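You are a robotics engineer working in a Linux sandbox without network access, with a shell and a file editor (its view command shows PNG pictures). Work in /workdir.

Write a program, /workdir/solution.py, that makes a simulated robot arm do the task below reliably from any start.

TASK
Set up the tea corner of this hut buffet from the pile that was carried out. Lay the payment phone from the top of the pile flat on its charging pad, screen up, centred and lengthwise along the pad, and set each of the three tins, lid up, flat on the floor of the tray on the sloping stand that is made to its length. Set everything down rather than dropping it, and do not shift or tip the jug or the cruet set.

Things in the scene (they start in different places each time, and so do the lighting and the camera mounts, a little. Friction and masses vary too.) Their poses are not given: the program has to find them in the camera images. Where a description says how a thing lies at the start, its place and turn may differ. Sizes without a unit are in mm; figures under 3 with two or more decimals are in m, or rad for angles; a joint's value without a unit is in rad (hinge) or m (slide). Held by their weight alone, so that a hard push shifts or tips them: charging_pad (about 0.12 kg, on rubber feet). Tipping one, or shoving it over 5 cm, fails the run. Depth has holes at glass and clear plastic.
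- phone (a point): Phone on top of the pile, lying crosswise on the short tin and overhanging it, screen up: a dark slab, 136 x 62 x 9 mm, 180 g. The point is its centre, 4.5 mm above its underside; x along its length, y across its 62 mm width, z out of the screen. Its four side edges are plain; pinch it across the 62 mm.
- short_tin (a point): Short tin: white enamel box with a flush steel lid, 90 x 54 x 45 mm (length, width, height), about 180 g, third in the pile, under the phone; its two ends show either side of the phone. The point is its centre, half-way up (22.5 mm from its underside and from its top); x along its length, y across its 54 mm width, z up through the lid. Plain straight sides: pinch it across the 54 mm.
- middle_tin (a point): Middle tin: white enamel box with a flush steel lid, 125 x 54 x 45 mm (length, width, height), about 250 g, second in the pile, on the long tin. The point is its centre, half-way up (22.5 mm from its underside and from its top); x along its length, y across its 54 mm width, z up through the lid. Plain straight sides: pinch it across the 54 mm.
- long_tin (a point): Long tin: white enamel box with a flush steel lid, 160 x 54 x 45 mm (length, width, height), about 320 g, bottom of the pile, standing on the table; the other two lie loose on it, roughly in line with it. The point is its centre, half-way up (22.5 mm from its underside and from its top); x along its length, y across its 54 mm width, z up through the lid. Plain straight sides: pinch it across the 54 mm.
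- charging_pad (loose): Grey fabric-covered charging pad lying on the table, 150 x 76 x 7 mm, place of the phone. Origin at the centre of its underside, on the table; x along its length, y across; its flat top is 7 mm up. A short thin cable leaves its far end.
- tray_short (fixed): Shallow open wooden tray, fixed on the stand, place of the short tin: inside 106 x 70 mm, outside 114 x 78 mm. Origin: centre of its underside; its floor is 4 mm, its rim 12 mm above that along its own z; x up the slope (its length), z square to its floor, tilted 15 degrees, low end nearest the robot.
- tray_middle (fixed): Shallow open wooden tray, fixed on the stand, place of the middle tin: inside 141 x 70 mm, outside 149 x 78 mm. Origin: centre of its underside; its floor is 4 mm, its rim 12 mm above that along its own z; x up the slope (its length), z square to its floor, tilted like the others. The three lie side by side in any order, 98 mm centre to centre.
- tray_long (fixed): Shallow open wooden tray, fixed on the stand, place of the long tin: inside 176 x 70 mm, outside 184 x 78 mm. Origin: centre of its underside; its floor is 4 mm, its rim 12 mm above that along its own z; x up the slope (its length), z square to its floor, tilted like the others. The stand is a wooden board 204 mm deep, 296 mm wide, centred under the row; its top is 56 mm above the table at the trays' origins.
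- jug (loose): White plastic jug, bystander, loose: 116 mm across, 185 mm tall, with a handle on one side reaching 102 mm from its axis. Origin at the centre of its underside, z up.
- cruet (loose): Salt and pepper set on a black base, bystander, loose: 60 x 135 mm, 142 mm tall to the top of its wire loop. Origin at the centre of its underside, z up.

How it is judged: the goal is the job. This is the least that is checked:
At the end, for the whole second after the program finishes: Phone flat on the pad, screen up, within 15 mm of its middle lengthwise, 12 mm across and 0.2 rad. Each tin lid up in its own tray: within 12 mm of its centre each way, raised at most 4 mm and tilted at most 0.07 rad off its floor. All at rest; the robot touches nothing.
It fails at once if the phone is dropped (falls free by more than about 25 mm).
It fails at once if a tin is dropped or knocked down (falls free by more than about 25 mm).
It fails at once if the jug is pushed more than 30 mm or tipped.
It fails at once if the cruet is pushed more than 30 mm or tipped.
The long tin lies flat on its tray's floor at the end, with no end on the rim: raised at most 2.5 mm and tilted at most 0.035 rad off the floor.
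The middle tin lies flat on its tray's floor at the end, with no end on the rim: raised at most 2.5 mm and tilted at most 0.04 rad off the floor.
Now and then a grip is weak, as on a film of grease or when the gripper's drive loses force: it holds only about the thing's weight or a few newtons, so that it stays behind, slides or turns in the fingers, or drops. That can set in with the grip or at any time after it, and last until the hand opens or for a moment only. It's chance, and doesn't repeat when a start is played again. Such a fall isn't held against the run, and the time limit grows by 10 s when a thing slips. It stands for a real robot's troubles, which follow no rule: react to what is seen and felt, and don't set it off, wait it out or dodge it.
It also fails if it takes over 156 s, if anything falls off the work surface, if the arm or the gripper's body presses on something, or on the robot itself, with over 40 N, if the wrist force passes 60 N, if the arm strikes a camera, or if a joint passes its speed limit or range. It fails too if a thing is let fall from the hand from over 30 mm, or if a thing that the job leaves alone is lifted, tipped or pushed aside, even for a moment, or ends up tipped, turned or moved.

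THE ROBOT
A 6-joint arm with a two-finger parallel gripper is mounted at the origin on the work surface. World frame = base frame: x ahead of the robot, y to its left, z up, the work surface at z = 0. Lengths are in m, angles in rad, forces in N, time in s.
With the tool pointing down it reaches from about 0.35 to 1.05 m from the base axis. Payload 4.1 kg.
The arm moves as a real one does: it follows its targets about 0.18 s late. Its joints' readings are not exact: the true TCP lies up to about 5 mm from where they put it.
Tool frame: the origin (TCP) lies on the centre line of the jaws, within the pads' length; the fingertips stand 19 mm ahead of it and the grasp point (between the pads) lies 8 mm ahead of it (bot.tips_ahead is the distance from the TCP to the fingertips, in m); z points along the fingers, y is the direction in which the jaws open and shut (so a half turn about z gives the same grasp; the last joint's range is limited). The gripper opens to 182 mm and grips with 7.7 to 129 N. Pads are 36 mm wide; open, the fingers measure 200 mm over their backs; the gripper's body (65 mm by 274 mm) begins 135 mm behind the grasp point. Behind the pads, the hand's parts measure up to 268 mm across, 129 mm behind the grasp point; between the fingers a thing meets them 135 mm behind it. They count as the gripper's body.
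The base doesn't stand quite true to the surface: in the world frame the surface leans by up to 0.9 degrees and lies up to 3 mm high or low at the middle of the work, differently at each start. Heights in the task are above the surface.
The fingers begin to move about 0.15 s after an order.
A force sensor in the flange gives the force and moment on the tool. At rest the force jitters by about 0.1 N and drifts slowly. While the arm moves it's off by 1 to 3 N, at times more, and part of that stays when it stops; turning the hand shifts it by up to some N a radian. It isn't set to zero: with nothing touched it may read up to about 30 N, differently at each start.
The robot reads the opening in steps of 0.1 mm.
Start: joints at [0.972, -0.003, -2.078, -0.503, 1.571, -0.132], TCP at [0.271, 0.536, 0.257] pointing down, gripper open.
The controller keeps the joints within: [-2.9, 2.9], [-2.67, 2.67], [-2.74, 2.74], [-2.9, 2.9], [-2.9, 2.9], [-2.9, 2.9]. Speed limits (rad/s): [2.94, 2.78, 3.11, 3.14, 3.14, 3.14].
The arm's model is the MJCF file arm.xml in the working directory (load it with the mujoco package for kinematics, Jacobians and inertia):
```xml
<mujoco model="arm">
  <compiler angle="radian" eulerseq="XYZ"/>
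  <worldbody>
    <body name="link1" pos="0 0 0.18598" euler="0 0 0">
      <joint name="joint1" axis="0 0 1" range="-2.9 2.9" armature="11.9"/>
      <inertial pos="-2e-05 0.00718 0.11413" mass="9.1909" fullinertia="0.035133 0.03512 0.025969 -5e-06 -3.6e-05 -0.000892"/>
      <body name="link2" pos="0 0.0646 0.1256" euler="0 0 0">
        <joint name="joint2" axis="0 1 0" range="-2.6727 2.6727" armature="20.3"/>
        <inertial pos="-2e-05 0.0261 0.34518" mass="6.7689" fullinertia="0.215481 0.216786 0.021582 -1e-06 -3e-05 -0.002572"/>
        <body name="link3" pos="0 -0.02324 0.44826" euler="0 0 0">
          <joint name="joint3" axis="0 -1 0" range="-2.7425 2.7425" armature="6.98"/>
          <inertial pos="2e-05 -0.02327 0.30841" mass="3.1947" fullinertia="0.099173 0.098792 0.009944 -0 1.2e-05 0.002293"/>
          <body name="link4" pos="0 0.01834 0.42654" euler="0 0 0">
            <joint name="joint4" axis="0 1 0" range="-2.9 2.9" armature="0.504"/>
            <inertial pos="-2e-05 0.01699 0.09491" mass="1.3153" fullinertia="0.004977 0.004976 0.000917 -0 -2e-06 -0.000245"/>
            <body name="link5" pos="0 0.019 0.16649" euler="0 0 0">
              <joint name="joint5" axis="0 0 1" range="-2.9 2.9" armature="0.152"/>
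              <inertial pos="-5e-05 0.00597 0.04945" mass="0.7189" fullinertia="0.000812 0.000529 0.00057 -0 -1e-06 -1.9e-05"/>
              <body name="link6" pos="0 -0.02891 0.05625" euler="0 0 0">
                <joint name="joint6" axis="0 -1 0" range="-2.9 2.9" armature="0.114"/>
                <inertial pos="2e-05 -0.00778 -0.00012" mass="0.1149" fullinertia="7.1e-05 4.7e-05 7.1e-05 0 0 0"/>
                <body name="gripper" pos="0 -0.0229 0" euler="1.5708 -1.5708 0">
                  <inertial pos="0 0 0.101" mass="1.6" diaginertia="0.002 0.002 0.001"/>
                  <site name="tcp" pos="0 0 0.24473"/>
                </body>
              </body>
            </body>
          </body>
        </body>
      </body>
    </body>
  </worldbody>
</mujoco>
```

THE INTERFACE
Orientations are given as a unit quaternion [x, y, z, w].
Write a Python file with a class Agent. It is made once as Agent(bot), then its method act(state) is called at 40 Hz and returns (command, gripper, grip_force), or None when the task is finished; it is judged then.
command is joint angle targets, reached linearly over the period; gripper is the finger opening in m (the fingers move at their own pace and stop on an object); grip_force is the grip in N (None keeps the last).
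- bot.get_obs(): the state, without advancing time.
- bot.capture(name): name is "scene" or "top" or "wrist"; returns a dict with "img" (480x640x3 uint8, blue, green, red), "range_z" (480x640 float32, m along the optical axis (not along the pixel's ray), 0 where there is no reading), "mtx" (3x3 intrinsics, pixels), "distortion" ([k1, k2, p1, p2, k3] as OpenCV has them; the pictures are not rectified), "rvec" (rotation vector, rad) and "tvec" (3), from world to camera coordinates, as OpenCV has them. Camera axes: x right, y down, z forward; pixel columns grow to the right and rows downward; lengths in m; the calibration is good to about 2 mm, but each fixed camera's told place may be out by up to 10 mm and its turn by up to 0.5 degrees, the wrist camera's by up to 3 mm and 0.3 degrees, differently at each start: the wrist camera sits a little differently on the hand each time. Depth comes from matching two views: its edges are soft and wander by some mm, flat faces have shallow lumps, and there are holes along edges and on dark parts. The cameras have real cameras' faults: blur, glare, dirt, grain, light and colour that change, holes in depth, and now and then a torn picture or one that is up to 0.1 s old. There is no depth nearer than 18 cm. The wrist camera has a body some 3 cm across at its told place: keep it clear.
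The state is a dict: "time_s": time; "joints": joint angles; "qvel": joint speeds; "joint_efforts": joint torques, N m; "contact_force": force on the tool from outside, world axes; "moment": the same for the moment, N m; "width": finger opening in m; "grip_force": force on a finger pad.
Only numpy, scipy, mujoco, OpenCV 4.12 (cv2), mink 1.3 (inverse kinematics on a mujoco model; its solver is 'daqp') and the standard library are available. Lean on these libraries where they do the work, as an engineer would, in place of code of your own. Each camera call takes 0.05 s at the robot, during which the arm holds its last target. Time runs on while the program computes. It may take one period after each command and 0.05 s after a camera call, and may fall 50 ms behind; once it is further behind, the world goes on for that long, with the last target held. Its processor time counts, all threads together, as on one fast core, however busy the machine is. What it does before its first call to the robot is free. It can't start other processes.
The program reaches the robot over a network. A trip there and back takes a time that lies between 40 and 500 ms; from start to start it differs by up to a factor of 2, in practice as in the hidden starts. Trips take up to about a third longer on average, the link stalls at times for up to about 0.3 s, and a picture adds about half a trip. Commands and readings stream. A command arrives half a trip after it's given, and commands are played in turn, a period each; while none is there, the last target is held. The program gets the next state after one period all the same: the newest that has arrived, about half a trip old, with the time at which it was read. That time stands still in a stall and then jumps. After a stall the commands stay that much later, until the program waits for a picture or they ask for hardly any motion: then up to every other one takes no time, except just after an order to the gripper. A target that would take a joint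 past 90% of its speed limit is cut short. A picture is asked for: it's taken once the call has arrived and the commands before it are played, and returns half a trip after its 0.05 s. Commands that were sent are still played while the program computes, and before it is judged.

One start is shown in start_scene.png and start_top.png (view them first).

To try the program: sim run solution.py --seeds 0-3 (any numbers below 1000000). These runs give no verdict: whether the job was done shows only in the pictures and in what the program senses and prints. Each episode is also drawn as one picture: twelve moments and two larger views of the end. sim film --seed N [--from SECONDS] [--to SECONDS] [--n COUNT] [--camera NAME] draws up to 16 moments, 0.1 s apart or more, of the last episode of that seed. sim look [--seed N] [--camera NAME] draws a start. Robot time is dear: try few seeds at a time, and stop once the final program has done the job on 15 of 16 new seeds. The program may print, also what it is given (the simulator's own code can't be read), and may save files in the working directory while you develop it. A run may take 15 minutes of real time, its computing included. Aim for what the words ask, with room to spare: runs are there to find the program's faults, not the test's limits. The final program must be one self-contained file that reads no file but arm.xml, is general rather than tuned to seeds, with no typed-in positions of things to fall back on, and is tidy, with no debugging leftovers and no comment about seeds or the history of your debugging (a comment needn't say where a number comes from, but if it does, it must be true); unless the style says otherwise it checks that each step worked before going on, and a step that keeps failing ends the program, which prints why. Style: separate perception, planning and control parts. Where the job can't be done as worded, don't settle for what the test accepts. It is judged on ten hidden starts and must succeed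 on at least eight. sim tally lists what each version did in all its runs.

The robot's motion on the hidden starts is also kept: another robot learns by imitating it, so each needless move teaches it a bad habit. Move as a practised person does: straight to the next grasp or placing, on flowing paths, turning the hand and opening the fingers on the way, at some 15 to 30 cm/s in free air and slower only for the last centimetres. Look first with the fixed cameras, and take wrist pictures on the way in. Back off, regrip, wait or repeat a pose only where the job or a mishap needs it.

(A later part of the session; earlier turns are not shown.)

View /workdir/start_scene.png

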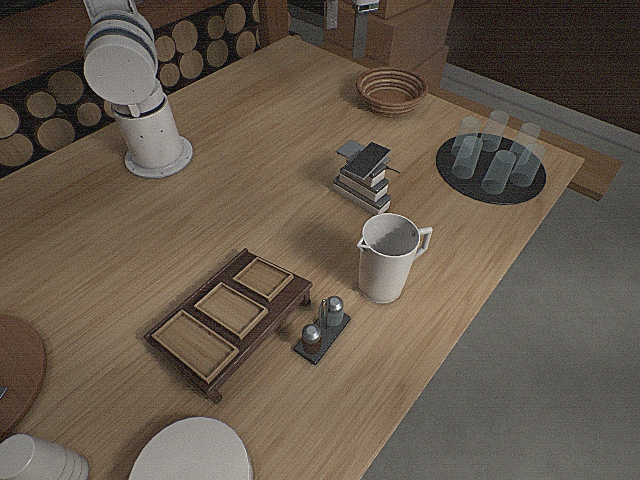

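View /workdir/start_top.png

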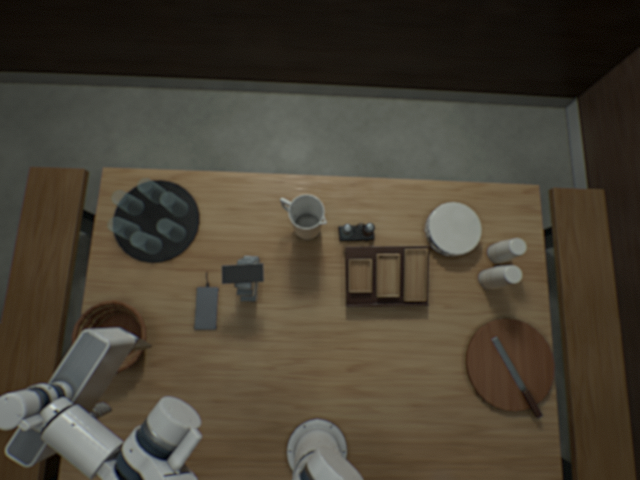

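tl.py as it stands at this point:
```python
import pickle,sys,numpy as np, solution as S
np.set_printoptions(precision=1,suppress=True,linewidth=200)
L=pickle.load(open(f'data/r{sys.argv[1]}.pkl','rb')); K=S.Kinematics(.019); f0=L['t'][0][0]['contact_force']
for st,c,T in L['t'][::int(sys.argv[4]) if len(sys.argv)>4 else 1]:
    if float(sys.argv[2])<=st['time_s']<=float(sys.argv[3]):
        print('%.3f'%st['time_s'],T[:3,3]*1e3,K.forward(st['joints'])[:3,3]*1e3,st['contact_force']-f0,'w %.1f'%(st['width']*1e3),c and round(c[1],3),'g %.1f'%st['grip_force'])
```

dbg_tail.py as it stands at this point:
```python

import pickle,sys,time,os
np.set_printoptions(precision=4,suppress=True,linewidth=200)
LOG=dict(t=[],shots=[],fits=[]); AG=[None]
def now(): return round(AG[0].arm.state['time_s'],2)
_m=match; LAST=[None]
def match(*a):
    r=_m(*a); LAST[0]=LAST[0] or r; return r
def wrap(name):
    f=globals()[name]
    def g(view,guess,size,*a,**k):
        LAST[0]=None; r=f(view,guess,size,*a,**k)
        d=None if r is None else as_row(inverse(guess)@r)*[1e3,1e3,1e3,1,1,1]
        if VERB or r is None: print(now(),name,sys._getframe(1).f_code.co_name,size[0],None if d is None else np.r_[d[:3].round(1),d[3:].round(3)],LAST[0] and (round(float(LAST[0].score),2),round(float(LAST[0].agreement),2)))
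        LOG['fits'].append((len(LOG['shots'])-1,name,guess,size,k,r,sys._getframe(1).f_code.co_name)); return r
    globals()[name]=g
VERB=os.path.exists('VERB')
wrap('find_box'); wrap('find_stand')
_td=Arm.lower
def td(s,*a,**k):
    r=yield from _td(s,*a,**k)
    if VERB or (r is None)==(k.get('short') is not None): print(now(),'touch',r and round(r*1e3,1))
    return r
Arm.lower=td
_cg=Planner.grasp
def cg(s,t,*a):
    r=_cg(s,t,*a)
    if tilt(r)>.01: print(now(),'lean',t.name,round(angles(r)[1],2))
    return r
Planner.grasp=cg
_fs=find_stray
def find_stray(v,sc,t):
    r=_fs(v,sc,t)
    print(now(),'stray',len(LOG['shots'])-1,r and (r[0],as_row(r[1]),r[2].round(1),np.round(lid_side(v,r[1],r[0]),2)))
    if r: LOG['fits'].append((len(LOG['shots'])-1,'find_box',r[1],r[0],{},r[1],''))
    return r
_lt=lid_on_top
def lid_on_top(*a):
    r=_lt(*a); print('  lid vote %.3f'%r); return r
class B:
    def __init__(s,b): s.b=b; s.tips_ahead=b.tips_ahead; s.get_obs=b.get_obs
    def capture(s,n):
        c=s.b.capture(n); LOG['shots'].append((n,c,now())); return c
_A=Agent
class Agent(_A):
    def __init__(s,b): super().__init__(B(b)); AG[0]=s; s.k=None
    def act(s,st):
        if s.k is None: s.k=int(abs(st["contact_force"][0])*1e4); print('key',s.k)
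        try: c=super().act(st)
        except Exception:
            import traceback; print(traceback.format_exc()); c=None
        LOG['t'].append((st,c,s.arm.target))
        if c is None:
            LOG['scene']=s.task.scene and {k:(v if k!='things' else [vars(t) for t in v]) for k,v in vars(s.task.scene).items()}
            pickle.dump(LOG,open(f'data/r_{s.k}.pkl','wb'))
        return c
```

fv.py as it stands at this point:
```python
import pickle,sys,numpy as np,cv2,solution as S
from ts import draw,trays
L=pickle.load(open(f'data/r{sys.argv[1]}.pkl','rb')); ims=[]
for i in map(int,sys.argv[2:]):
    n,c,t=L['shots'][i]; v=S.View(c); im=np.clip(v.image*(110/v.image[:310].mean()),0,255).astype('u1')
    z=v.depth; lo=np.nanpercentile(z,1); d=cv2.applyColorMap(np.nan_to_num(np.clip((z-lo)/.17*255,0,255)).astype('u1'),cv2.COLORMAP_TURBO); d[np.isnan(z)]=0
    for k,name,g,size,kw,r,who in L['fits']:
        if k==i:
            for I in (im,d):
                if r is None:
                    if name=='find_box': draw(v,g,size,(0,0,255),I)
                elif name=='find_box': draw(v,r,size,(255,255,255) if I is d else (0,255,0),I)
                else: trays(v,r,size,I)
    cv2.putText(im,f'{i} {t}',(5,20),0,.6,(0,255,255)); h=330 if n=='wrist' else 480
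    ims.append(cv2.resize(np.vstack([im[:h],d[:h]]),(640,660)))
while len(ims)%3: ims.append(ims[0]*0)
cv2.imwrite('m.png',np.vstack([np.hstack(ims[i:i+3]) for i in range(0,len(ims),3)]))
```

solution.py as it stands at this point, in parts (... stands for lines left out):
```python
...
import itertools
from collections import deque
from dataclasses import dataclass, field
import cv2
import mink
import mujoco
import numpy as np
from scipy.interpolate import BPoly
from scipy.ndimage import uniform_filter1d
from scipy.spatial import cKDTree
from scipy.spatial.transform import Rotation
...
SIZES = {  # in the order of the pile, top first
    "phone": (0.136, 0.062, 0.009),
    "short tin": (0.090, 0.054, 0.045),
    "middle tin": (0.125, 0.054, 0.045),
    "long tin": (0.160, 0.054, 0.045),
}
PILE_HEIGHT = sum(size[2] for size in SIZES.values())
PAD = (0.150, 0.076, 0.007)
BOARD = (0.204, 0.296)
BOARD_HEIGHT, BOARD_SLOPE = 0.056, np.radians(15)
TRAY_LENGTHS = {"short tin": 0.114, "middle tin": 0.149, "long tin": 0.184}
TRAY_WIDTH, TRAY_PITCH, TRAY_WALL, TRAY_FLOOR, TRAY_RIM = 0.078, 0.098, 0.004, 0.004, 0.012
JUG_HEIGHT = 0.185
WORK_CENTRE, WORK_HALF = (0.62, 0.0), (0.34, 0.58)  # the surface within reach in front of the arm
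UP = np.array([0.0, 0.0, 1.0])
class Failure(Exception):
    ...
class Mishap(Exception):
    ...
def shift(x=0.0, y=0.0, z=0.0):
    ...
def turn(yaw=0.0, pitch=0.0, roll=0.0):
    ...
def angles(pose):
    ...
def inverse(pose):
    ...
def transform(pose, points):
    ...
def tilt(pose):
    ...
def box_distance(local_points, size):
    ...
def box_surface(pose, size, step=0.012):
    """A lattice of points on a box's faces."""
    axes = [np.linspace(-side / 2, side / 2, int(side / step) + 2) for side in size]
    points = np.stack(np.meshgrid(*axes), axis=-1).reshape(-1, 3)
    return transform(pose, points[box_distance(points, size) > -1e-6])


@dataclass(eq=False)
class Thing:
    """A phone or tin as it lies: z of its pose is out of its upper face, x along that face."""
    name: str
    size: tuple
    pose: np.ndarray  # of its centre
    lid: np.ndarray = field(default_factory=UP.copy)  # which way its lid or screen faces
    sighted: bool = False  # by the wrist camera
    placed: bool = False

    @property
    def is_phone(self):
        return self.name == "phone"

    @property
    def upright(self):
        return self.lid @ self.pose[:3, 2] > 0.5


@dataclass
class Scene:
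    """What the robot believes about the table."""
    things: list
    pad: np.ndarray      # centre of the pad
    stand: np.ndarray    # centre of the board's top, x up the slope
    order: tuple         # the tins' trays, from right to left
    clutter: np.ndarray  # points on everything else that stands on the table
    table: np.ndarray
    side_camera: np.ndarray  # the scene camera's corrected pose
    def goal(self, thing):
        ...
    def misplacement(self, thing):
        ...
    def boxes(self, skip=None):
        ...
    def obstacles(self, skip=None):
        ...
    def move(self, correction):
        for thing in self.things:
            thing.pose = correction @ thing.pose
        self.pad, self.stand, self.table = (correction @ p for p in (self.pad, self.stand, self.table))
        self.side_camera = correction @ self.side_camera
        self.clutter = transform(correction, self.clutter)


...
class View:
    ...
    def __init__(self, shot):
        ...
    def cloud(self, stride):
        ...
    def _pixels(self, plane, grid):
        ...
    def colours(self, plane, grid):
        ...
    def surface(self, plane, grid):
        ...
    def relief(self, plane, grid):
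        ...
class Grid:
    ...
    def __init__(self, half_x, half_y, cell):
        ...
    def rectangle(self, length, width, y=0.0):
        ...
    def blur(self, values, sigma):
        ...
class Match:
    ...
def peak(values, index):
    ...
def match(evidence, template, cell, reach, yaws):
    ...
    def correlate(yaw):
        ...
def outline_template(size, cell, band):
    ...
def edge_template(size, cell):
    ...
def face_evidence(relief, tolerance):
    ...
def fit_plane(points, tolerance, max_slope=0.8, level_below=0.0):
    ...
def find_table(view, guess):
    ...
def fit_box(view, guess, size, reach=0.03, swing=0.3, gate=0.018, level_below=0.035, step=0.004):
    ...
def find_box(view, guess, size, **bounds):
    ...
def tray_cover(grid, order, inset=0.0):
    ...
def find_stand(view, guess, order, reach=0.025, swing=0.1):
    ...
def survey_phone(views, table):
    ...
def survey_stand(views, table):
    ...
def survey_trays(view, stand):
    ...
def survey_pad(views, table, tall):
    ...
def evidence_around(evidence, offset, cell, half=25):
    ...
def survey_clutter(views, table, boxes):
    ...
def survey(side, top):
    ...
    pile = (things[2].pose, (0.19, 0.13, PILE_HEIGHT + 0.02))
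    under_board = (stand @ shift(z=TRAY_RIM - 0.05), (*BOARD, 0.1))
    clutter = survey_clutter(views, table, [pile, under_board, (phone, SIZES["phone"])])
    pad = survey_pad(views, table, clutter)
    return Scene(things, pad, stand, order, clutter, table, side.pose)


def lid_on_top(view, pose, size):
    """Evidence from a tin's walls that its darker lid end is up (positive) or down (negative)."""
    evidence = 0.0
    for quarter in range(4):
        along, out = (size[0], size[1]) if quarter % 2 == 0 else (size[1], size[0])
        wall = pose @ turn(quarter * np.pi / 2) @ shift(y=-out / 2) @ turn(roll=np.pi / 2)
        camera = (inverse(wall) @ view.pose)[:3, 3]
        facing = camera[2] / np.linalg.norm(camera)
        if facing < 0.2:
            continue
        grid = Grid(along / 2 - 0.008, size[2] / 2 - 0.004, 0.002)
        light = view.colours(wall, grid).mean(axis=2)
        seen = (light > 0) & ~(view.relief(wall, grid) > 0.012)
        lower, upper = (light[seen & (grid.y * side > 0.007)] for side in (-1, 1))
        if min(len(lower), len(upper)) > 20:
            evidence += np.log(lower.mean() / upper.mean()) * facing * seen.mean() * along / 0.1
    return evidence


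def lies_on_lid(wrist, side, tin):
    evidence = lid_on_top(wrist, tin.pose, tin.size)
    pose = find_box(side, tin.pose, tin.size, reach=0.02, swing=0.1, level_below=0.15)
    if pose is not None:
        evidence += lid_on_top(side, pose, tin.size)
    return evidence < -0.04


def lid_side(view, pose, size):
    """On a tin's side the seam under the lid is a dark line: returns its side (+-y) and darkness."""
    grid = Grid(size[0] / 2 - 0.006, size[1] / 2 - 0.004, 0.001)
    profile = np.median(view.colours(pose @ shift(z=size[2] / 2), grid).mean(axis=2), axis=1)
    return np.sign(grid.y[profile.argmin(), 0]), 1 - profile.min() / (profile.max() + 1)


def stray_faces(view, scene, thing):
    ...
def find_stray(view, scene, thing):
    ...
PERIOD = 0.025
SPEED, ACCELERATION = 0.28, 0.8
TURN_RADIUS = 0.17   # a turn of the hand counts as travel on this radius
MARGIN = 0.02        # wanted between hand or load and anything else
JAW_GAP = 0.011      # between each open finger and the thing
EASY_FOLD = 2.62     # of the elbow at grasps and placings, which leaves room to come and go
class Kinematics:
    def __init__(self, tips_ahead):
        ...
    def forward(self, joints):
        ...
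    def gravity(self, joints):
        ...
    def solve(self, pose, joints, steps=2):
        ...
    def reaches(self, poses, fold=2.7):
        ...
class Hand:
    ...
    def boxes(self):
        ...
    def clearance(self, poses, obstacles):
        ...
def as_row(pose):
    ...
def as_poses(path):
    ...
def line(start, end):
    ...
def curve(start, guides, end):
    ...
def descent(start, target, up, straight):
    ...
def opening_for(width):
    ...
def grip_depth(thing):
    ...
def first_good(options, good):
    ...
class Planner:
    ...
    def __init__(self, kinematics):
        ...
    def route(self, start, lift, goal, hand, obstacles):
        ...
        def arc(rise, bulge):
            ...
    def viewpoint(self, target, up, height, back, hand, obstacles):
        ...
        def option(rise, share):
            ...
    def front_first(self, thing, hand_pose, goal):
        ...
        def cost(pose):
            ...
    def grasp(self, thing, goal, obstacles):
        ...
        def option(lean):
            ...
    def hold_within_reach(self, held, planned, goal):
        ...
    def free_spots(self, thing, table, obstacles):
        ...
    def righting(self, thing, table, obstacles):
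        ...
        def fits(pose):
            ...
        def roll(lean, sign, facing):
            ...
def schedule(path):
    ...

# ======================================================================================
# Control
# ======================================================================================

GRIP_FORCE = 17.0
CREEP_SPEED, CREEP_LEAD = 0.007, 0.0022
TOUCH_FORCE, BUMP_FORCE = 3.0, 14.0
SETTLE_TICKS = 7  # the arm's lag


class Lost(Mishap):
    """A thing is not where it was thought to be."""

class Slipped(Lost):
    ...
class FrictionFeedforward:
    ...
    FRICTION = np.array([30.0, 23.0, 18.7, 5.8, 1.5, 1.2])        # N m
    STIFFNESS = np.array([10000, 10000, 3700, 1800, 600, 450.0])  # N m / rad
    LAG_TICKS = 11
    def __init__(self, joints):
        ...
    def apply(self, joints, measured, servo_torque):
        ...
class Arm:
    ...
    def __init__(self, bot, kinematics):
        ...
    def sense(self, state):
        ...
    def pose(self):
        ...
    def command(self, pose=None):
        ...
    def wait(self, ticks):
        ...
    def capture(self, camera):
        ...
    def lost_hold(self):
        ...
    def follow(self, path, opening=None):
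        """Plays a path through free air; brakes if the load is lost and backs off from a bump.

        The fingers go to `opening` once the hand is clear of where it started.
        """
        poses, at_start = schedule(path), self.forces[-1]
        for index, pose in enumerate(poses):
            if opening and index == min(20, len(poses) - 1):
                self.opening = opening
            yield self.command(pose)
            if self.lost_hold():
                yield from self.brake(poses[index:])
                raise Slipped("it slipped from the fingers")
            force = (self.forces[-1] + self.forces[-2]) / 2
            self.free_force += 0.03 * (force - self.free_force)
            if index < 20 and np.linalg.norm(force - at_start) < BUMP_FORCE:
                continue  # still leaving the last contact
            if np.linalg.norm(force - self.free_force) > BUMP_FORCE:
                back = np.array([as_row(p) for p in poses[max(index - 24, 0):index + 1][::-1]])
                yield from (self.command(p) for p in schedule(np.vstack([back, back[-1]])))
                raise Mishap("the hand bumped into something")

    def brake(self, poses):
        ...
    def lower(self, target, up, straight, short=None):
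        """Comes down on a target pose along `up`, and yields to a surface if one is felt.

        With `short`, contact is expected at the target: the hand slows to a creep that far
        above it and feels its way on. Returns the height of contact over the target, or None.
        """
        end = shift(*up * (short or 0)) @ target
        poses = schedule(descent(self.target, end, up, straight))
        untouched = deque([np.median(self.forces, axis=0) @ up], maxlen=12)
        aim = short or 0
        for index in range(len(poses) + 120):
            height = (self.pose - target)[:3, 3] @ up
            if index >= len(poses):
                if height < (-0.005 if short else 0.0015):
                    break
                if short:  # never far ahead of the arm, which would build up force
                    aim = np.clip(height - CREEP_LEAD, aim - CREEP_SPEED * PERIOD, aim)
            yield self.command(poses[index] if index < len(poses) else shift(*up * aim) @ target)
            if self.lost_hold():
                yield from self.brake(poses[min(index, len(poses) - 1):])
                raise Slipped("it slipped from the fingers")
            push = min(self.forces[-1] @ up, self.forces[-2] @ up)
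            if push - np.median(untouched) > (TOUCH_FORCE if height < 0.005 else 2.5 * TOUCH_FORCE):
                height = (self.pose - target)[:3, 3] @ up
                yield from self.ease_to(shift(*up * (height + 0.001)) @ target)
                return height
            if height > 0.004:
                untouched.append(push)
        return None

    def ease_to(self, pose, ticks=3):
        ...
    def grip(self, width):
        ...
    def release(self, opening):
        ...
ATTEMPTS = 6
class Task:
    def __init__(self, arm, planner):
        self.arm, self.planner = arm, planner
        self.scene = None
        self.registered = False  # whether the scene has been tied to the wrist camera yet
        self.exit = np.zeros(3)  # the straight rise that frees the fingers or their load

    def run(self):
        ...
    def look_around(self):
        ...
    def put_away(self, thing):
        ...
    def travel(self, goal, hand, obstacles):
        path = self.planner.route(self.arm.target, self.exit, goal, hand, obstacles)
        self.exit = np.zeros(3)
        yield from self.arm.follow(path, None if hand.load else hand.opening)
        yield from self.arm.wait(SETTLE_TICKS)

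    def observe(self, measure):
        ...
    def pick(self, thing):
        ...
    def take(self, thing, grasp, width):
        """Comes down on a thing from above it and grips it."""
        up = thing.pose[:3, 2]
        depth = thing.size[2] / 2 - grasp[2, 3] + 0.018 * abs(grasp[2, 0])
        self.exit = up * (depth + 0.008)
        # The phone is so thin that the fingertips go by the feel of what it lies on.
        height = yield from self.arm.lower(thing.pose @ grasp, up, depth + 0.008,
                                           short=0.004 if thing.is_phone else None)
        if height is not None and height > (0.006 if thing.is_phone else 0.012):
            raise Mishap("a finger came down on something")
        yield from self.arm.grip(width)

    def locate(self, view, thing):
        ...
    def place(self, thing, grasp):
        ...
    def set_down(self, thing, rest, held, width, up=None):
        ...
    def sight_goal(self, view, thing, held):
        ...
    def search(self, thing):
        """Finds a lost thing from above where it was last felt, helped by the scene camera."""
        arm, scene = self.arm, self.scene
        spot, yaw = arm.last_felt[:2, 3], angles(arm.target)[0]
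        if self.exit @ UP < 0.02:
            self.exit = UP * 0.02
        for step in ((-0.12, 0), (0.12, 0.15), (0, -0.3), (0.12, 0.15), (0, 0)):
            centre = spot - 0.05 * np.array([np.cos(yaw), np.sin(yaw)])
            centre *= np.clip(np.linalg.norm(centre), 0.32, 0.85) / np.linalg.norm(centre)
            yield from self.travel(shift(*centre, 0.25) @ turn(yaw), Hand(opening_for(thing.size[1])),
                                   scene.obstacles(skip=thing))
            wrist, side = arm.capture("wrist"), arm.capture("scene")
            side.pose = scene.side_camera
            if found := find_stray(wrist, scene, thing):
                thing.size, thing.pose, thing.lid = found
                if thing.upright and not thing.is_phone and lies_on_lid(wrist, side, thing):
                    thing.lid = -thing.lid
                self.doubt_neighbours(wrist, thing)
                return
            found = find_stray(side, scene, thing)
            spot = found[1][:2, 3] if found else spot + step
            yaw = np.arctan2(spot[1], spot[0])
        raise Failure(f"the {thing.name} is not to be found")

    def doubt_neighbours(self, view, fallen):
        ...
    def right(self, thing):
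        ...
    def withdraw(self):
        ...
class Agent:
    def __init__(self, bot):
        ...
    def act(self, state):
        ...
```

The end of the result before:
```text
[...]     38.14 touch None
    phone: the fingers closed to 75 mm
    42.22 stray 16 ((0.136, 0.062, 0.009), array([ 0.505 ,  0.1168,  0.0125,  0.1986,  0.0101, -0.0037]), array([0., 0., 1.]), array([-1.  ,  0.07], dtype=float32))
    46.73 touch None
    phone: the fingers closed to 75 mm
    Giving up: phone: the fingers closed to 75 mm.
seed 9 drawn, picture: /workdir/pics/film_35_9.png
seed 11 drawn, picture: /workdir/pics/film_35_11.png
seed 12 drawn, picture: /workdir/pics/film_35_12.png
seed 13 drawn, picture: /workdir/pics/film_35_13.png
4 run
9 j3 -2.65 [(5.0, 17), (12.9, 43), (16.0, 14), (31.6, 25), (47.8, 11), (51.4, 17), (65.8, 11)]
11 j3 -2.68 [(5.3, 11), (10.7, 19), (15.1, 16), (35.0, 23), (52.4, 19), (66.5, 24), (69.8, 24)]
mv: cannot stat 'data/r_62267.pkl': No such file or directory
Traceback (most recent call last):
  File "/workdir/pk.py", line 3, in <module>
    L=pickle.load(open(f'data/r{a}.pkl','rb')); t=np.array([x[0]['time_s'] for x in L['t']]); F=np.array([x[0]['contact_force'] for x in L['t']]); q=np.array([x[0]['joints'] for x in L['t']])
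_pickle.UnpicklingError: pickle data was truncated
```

```bash
cd /workdir; python - <<'E'
import pickle,solution as S,numpy as np,cv2
ims=[]
for s in (8,9,10,11):
    L=pickle.load(open(f'data/r{s}.pkl','rb'))
    for k,name,g,size,kw,r,who in L['fits']:
        if r is not None and name=='find_box' and size[2]==.045 and who in('','lies_on_lid'):
            v=S.View(L['shots'][k-(who=='' and s==11)][1]); p=v.matrix@(S.inverse(v.pose)@r)[:3,3]; u,w=p[:2]/p[2]; h=int(.085*v.matrix[0,0]/p[2])
            im=cv2.resize(cv2.getRectSubPix(v.image,(2*h,2*h),(u,w)),(320,320),interpolation=cv2.INTER_CUBIC); cv2.putText(im,f'{s} {k}',(3,15),0,.5,(0,255,255)); ims.append(im)
while len(ims)%6: ims.append(ims[0]*0)
cv2.imwrite('m.png',np.vstack([np.hstack(ims[i:i+6]) for i in range(0,len(ims),6)]))
E
python tl.py 11 65.3 67.2 3
```

View /workdir/m.png

```text
65.367 [431.   37.6  16.1] [430.   36.6  18.6] [-0.4  1.9  0.8] w 76.0 0.076 g 0.0
65.442 [431.   37.6  16.1] [429.1  37.   16.5] [-0.7  1.6  1. ] w 76.0 0.0 g 0.0
65.517 [431.   37.6  16.1] [429.6  37.   16. ] [-0.9  1.1  1.4] w 76.0 0.0 g 0.0
65.592 [431.   37.6  16.1] [430.2  37.   16. ] [-0.6  1.4  1.7] w 76.0 0.0 g 0.0
65.667 [431.   37.6  16.1] [430.4  37.   16.1] [-0.7  1.8  1.2] w 71.9 0.0 g 0.0
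65.742 [431.   37.6  16.1] [430.5  37.   16.2] [-0.4  1.6  1.1] w 56.7 0.0 g 0.0
65.817 [431.   37.6  16.2] [430.5  37.1  16.2] [-0.8  1.4  0.5] w 54.0 0.0 g 17.0
65.892 [431.   37.6  17.2] [430.5  37.1  16.2] [-1.   1.4  1.8] w 54.0 0.0 g 17.0
65.967 [431.   37.6  18. ] [430.5  37.1  16.1] [-7.7  2.3 22.7] w 54.0 0.0 g 17.0
66.042 [431.   37.6  17.4] [430.5  37.1  16.1] [-7.9  2.4 23.1] w 54.0 0.0 g 17.0
66.117 [431.   37.6  16.6] [430.5  37.1  16.1] [-7.6  2.2 23.4] w 54.0 0.0 g 17.0
66.192 [431.   37.6  16.2] [430.5  37.1  16.1] [-7.4  2.4 22.7] w 54.0 0.0 g 17.0
66.258 [431.   37.6  16.2] [430.5  37.1  16.1] [-7.8  2.5 23. ] w 54.0 0.0 g 17.0
66.342 [431.   37.1  17.2] [430.5  37.1  16.1] [-7.9  2.3 23.2] w 54.0 0.0 g 17.0
66.417 [431.   35.3  20.6] [430.5  37.1  16.1] [-8.   2.1 23.2] w 54.0 0.0 g 17.0
66.492 [431.1  30.9  27.6] [430.5  37.1  16.1] [-7.7  2.6 23.2] w 54.0 0.0 g 17.0
66.567 [431.2  23.7  37.7] [430.3  37.1  16.3] [-0.   1.2 -1.5] w 54.0 0.0 g 17.0
66.642 [431.2  13.3  50.1] [428.1  37.   18. ] [-0.4  3.4 -3.9] w 54.0 0.0 g 17.0
66.717 [431.4   0.9  63.3] [427.   34.   23.8] [-1.2  3.9 -4.5] w 54.0 0.0 g 17.0
66.792 [431.5 -12.6  75.8] [429.3  27.1  34.2] [-1.6  3.4 -4.3] w 54.0 0.0 g 17.0
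66.858 [431.6 -26.4  87.3] [433.   18.1  46. ] [-0.3  1.5 -3.1] w 54.0 0.0 g 17.0
66.942 [431.7 -40.8  97.9] [435.4   5.7  60.9] [-0.6  2.7 -2.3] w 54.0 0.0 g 17.0
67.017 [431.9 -55.6 107.4] [436.2  -7.   73.7] [ 0.1  3.5 -1.5] w 54.0 0.0 g 17.0
67.092 [432.  -70.3 115.5] [435.3 -20.4  85. ] [-1.   2.6 -1.7] w 54.0 0.0 g 17.0
67.167 [432.1 -83.9 121.8] [433.7 -34.3  95. ] [-1.8  2.5 -2.4] w 54.0 0.0 g 17.0
```

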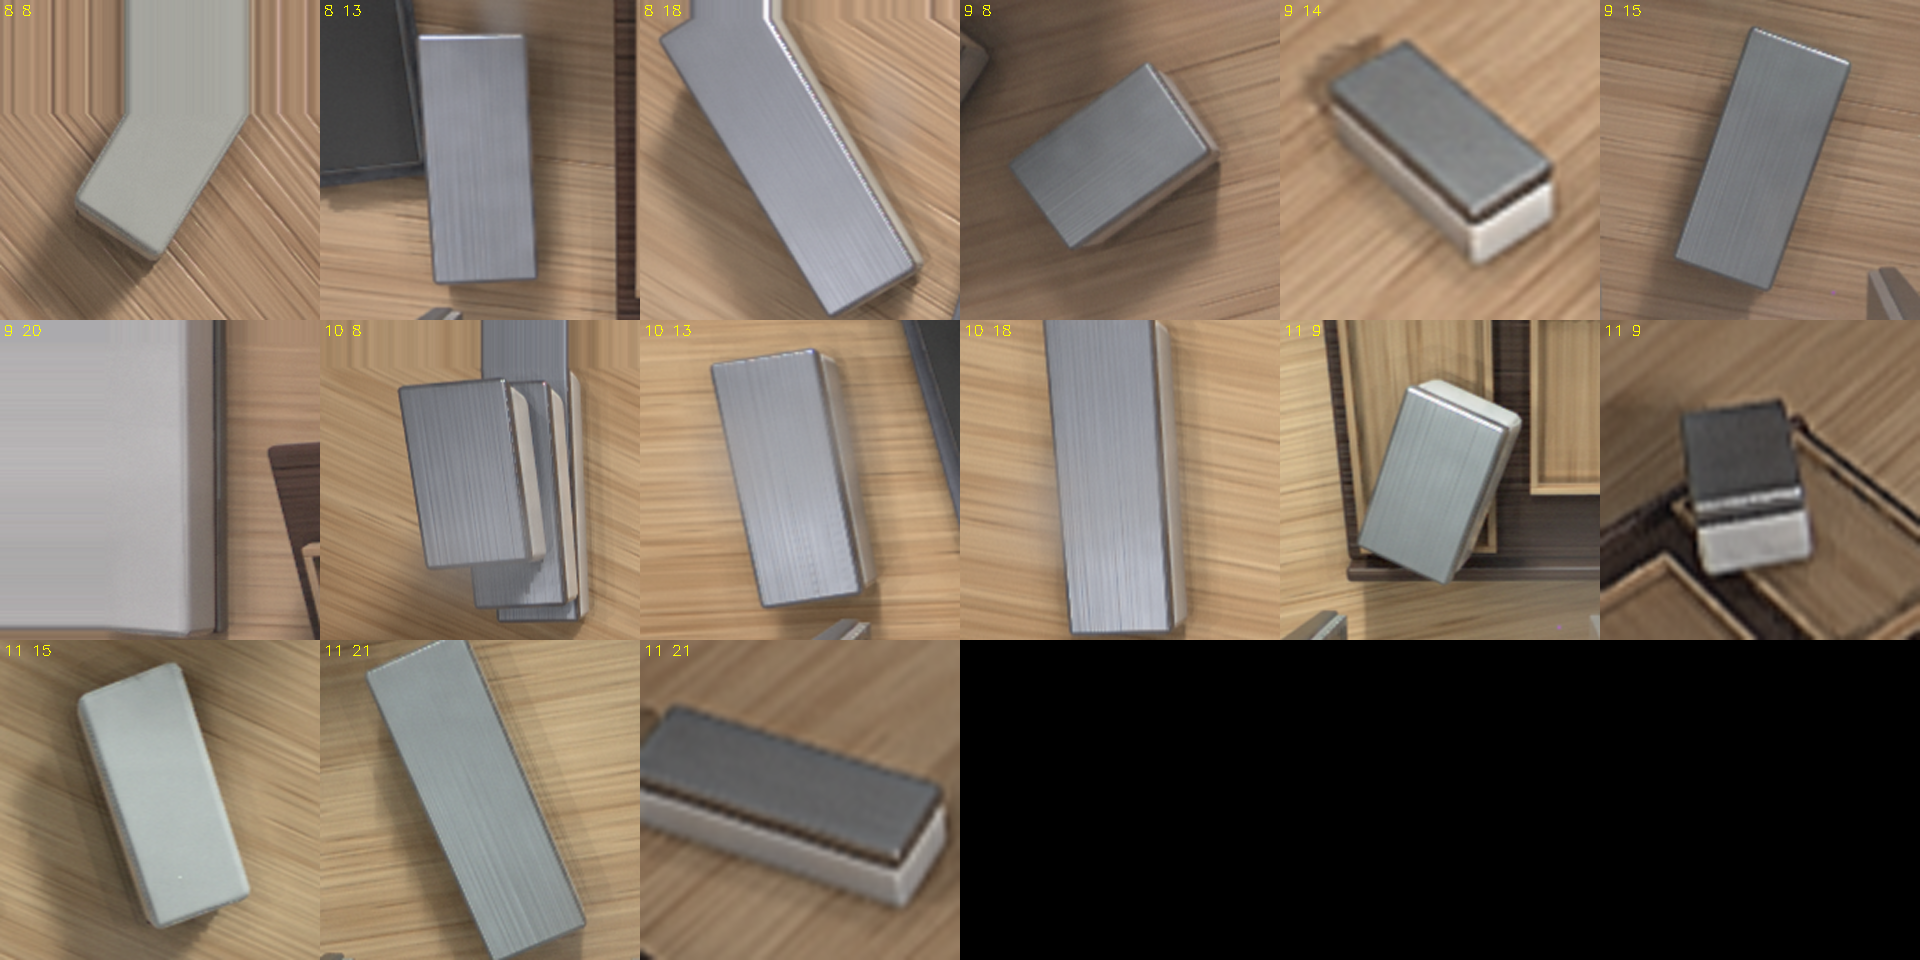

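```bash
cd /workdir; python - <<'E'
s=open('solution.py').read()
def rep(a,b):
    global s
    assert s.count(a)==1,a
    s=s.replace(a,b)
def between(a,b,new):
    global s
    i=s.index(a); j=s.index(b,i); old=s[i:j]; s=s[:i]+new+s[j:]; return old
between("def lid_on_top(","def lid_side(",'''def lightness(view, tin, table):
    """Brightness of a tin's upper face over that of the table around it; None if it is hidden."""
    face, grid = tin.pose @ shift(z=tin.size[2] / 2), Grid(tin.size[0] / 2 - 0.012, 0.014, 0.002)
    below, around = shift(*(tin.pose - table)[:2, 3]) @ table, Grid(0.15, 0.15, 0.008)
    top = view.colours(face, grid)[np.abs(view.relief(face, grid)) < 0.012]
    wood = view.colours(below, around)[np.abs(view.relief(below, around)) < 0.006]
    if len(top) < 0.3 * grid.x.size or len(wood) < 50:
        return None
    return np.median(top.mean(axis=1)) / np.percentile(wood.mean(axis=1), 70)


def streakiness(view, tin):
    """How much more a tin's upper face varies across its length than along it."""
    grid = Grid(tin.size[0] / 2 - 0.008, tin.size[1] / 2 - 0.008, 0.0007)
    face = tin.pose @ shift(z=tin.size[2] / 2)
    light = view.colours(face, grid).mean(axis=2)
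    seen = cv2.erode((np.abs(view.relief(face, grid)) < 0.004).astype(np.uint8), np.ones((21, 21))) > 0
    if seen.sum() < 500:
        return None
    detail = light - grid.blur(light, 0.002)
    across, along = (np.abs(cv2.blur(detail, window)[seen]).mean() for window in ((21, 1), (1, 21)))
    return across / (along + 1e-3)


def lies_on_lid(wrist, side, tin, table):
    """Tells enamel base from steel lid: seen aslant the steel is dark, and from close by it is brushed."""
    light, streaks = lightness(side, tin, table), streakiness(wrist, tin)
    clues = ([] if light is None else [np.log(light / 0.92) / 0.25]) + \\
            ([] if streaks is None else [np.log(1.5 / streaks) / 0.4])
    return sum(np.clip(clues, -1.5, 1.5)) > 0


''')
rep("lies_on_lid(wrist, side, thing)","lies_on_lid(wrist, side, thing, scene.table)")
rep('''            if index < 20 and np.linalg.norm(force - at_start) < BUMP_FORCE:
                continue  # still leaving the last contact
            if np.linalg.norm(force - self.free_force) > BUMP_FORCE:''','''            if np.linalg.norm(force - self.free_force) > (LEAVING_FORCE if index < 22 else BUMP_FORCE):''')
rep("poses, at_start = schedule(path), self.forces[-1]","poses = schedule(path)")
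rep("TOUCH_FORCE, BUMP_FORCE = 3.0, 14.0","TOUCH_FORCE, BUMP_FORCE = 3.0, 16.0\nLEAVING_FORCE = 45.0  # joint friction keeps up the last contact's force into the next move")
rep("self.free_force += 0.03 * (force - self.free_force)","self.free_force += np.clip(0.03 * (force - self.free_force), -0.15, 0.15)")
rep('''        self.exit = np.zeros(3)
        yield from self.arm.follow(path, None if hand.load else hand.opening)
''','''        self.exit = UP * 0.03  # should the move be cut short
        yield from self.arm.follow(path, None if hand.load else hand.opening)
        self.exit = np.zeros(3)
''')
between("        # The phone is so thin","        yield from self.arm.grip",'''        target = thing.pose @ grasp
        if thing.is_phone and self.height_error is None:  # so thin that the tips feel for the lid under it
            height = yield from self.arm.lower(target, up, depth + 0.008, short=0.004)
            if height is not None and height > 0.006:
                raise Mishap("a finger came down on it")
            self.height_error = height or 0.0
        else:
            if thing.is_phone:
                target = shift(*up * (self.height_error + 0.0015)) @ target
            height = yield from self.arm.lower(target, up, depth + 0.008)
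            if height is not None and height > depth / 2:
                raise Mishap("a finger came down on something")
''')
rep("        self.exit = np.zeros(3)  # the","        self.height_error = None  # of the wrist camera against the fingertips, once felt\n        self.exit = np.zeros(3)  # the")
rep("if height < (-0.005 if short else 0.0015):","if height < (-0.0045 if short else 0.0012):")
open('solution.py','w').write(s)
s=open('dbg_tail.py').read()
i=s.index('_lt=');j=s.index('class B:')
s=s[:i]+'''_lt=lies_on_lid
def lies_on_lid(w,sd,t,tb):
    r=_lt(w,sd,t,tb); print('  lid',r,lightness(sd,t,tb),streakiness(w,t)); return r
'''+s[j:]
s=s.replace("LOG['shots'].append((n,c,now()))","LOG['shots'].append((n,dict(c,range_z=(c['range_z']*2e4).clip(0,65535).astype('u2')),now()))").replace("pickle.dump(LOG,","LOG['shots']=LOG['shots'][:36]; pickle.dump(LOG,")
open('dbg_tail.py','w').write(s)
s=open('fv.py').read().replace("v=S.View(c)","c=dict(c,range_z=c['range_z'].astype('f4')/2e4) if c['range_z'].dtype=='u2' else c; v=S.View(c)")
open('fv.py','w').write(s)
E
python - <<'E'
import pickle,solution as S,numpy as np,cv2
for s in (1,2,3,4,5,6,8,9,10,11):
    L=pickle.load(open(f'data/r{s}.pkl','rb')); sc=L['scene']; o=[]
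    for k,name,g,size,kw,r,who in L['fits']:
        if r is not None and name=='find_box' and size[2]==.045 and (who=='' or who=='locate' and 'gate' not in kw):
            t=S.Thing('',size,r); k-=(who=='' and s==11); v=S.View(L['shots'][k][1])
            if L['shots'][k][0]=='scene': v.pose=sc['side_camera']; o.append((k,'L',S.lightness(v,t,sc['table']))); continue
            x=S.streakiness(v,t); o.append((k,who[:1],x and round(float(x),2)))
            if who=='' and L['shots'][k+1][0]=='scene': v=S.View(L['shots'][k+1][1]); v.pose=sc['side_camera']; o.append(('L',S.lightness(v,t,sc['table'])))
    print(s,o)
E
```

```text
1 [(5, 'l', 4.03), (8, 'l', 6.93), (11, 'l', 6.87), (13, 'l', 6.7)]
2 [(9, 'l', 13.25), (12, 'l', 11.16), (15, 'l', 9.09)]
3 [(5, 'l', 6.62), (8, 'l', 5.25), (11, 'l', 5.35)]
4 [(5, 'l', 4.82), (8, 'l', 3.69), (11, 'l', 1.8)]
5 [(5, 'l', 1.93), (8, 'l', 2.07), (11, 'l', 2.78)]
6 [(8, 'l', 5.06), (11, 'l', 5.01), (14, 'l', 3.97)]
8 [(7, 'l', 8.23), (8, '', 1.03), (9, 'l', 0.96), (12, 'l', 7.2), (13, '', 5.66), (14, 'l', 4.09), (17, 'l', 7.19), (18, '', 3.9), (19, 'l', 6.16)]
9 [(7, 'l', 4.77), (8, '', 2.93), (9, 'l', 5.56), (12, 'l', 3.6), (14, 'L', np.float32(0.81545067)), (15, '', 4.84), (16, 'l', 8.21), (19, 'l', 2.57), (20, '', 0.41), (21, 'l', 1.02), (24, 'l', 0.83), (27, 'l', 5.93)]
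10 [(7, 'l', 5.67), (8, '', 9.82), (9, 'l', 9.76), (12, 'l', 7.58), (13, '', 5.01), (14, 'l', 10.78), (17, 'l', 8.34), (18, '', 7.76), (19, 'l', 10.33)]
11 [(6, 'l', 3.6), (7, 'l', 4.68), (8, '', 5.09), ('L', np.float32(0.5955056)), (10, 'l', 4.91), (13, 'l', 6.94), (14, '', 0.94), ('L', np.float32(1.21875)), (16, 'l', 0.97), (19, 'l', 3.19), (20, '', 5.24), ('L', np.float32(0.82521486)), (22, 'l', 5.47)]
```

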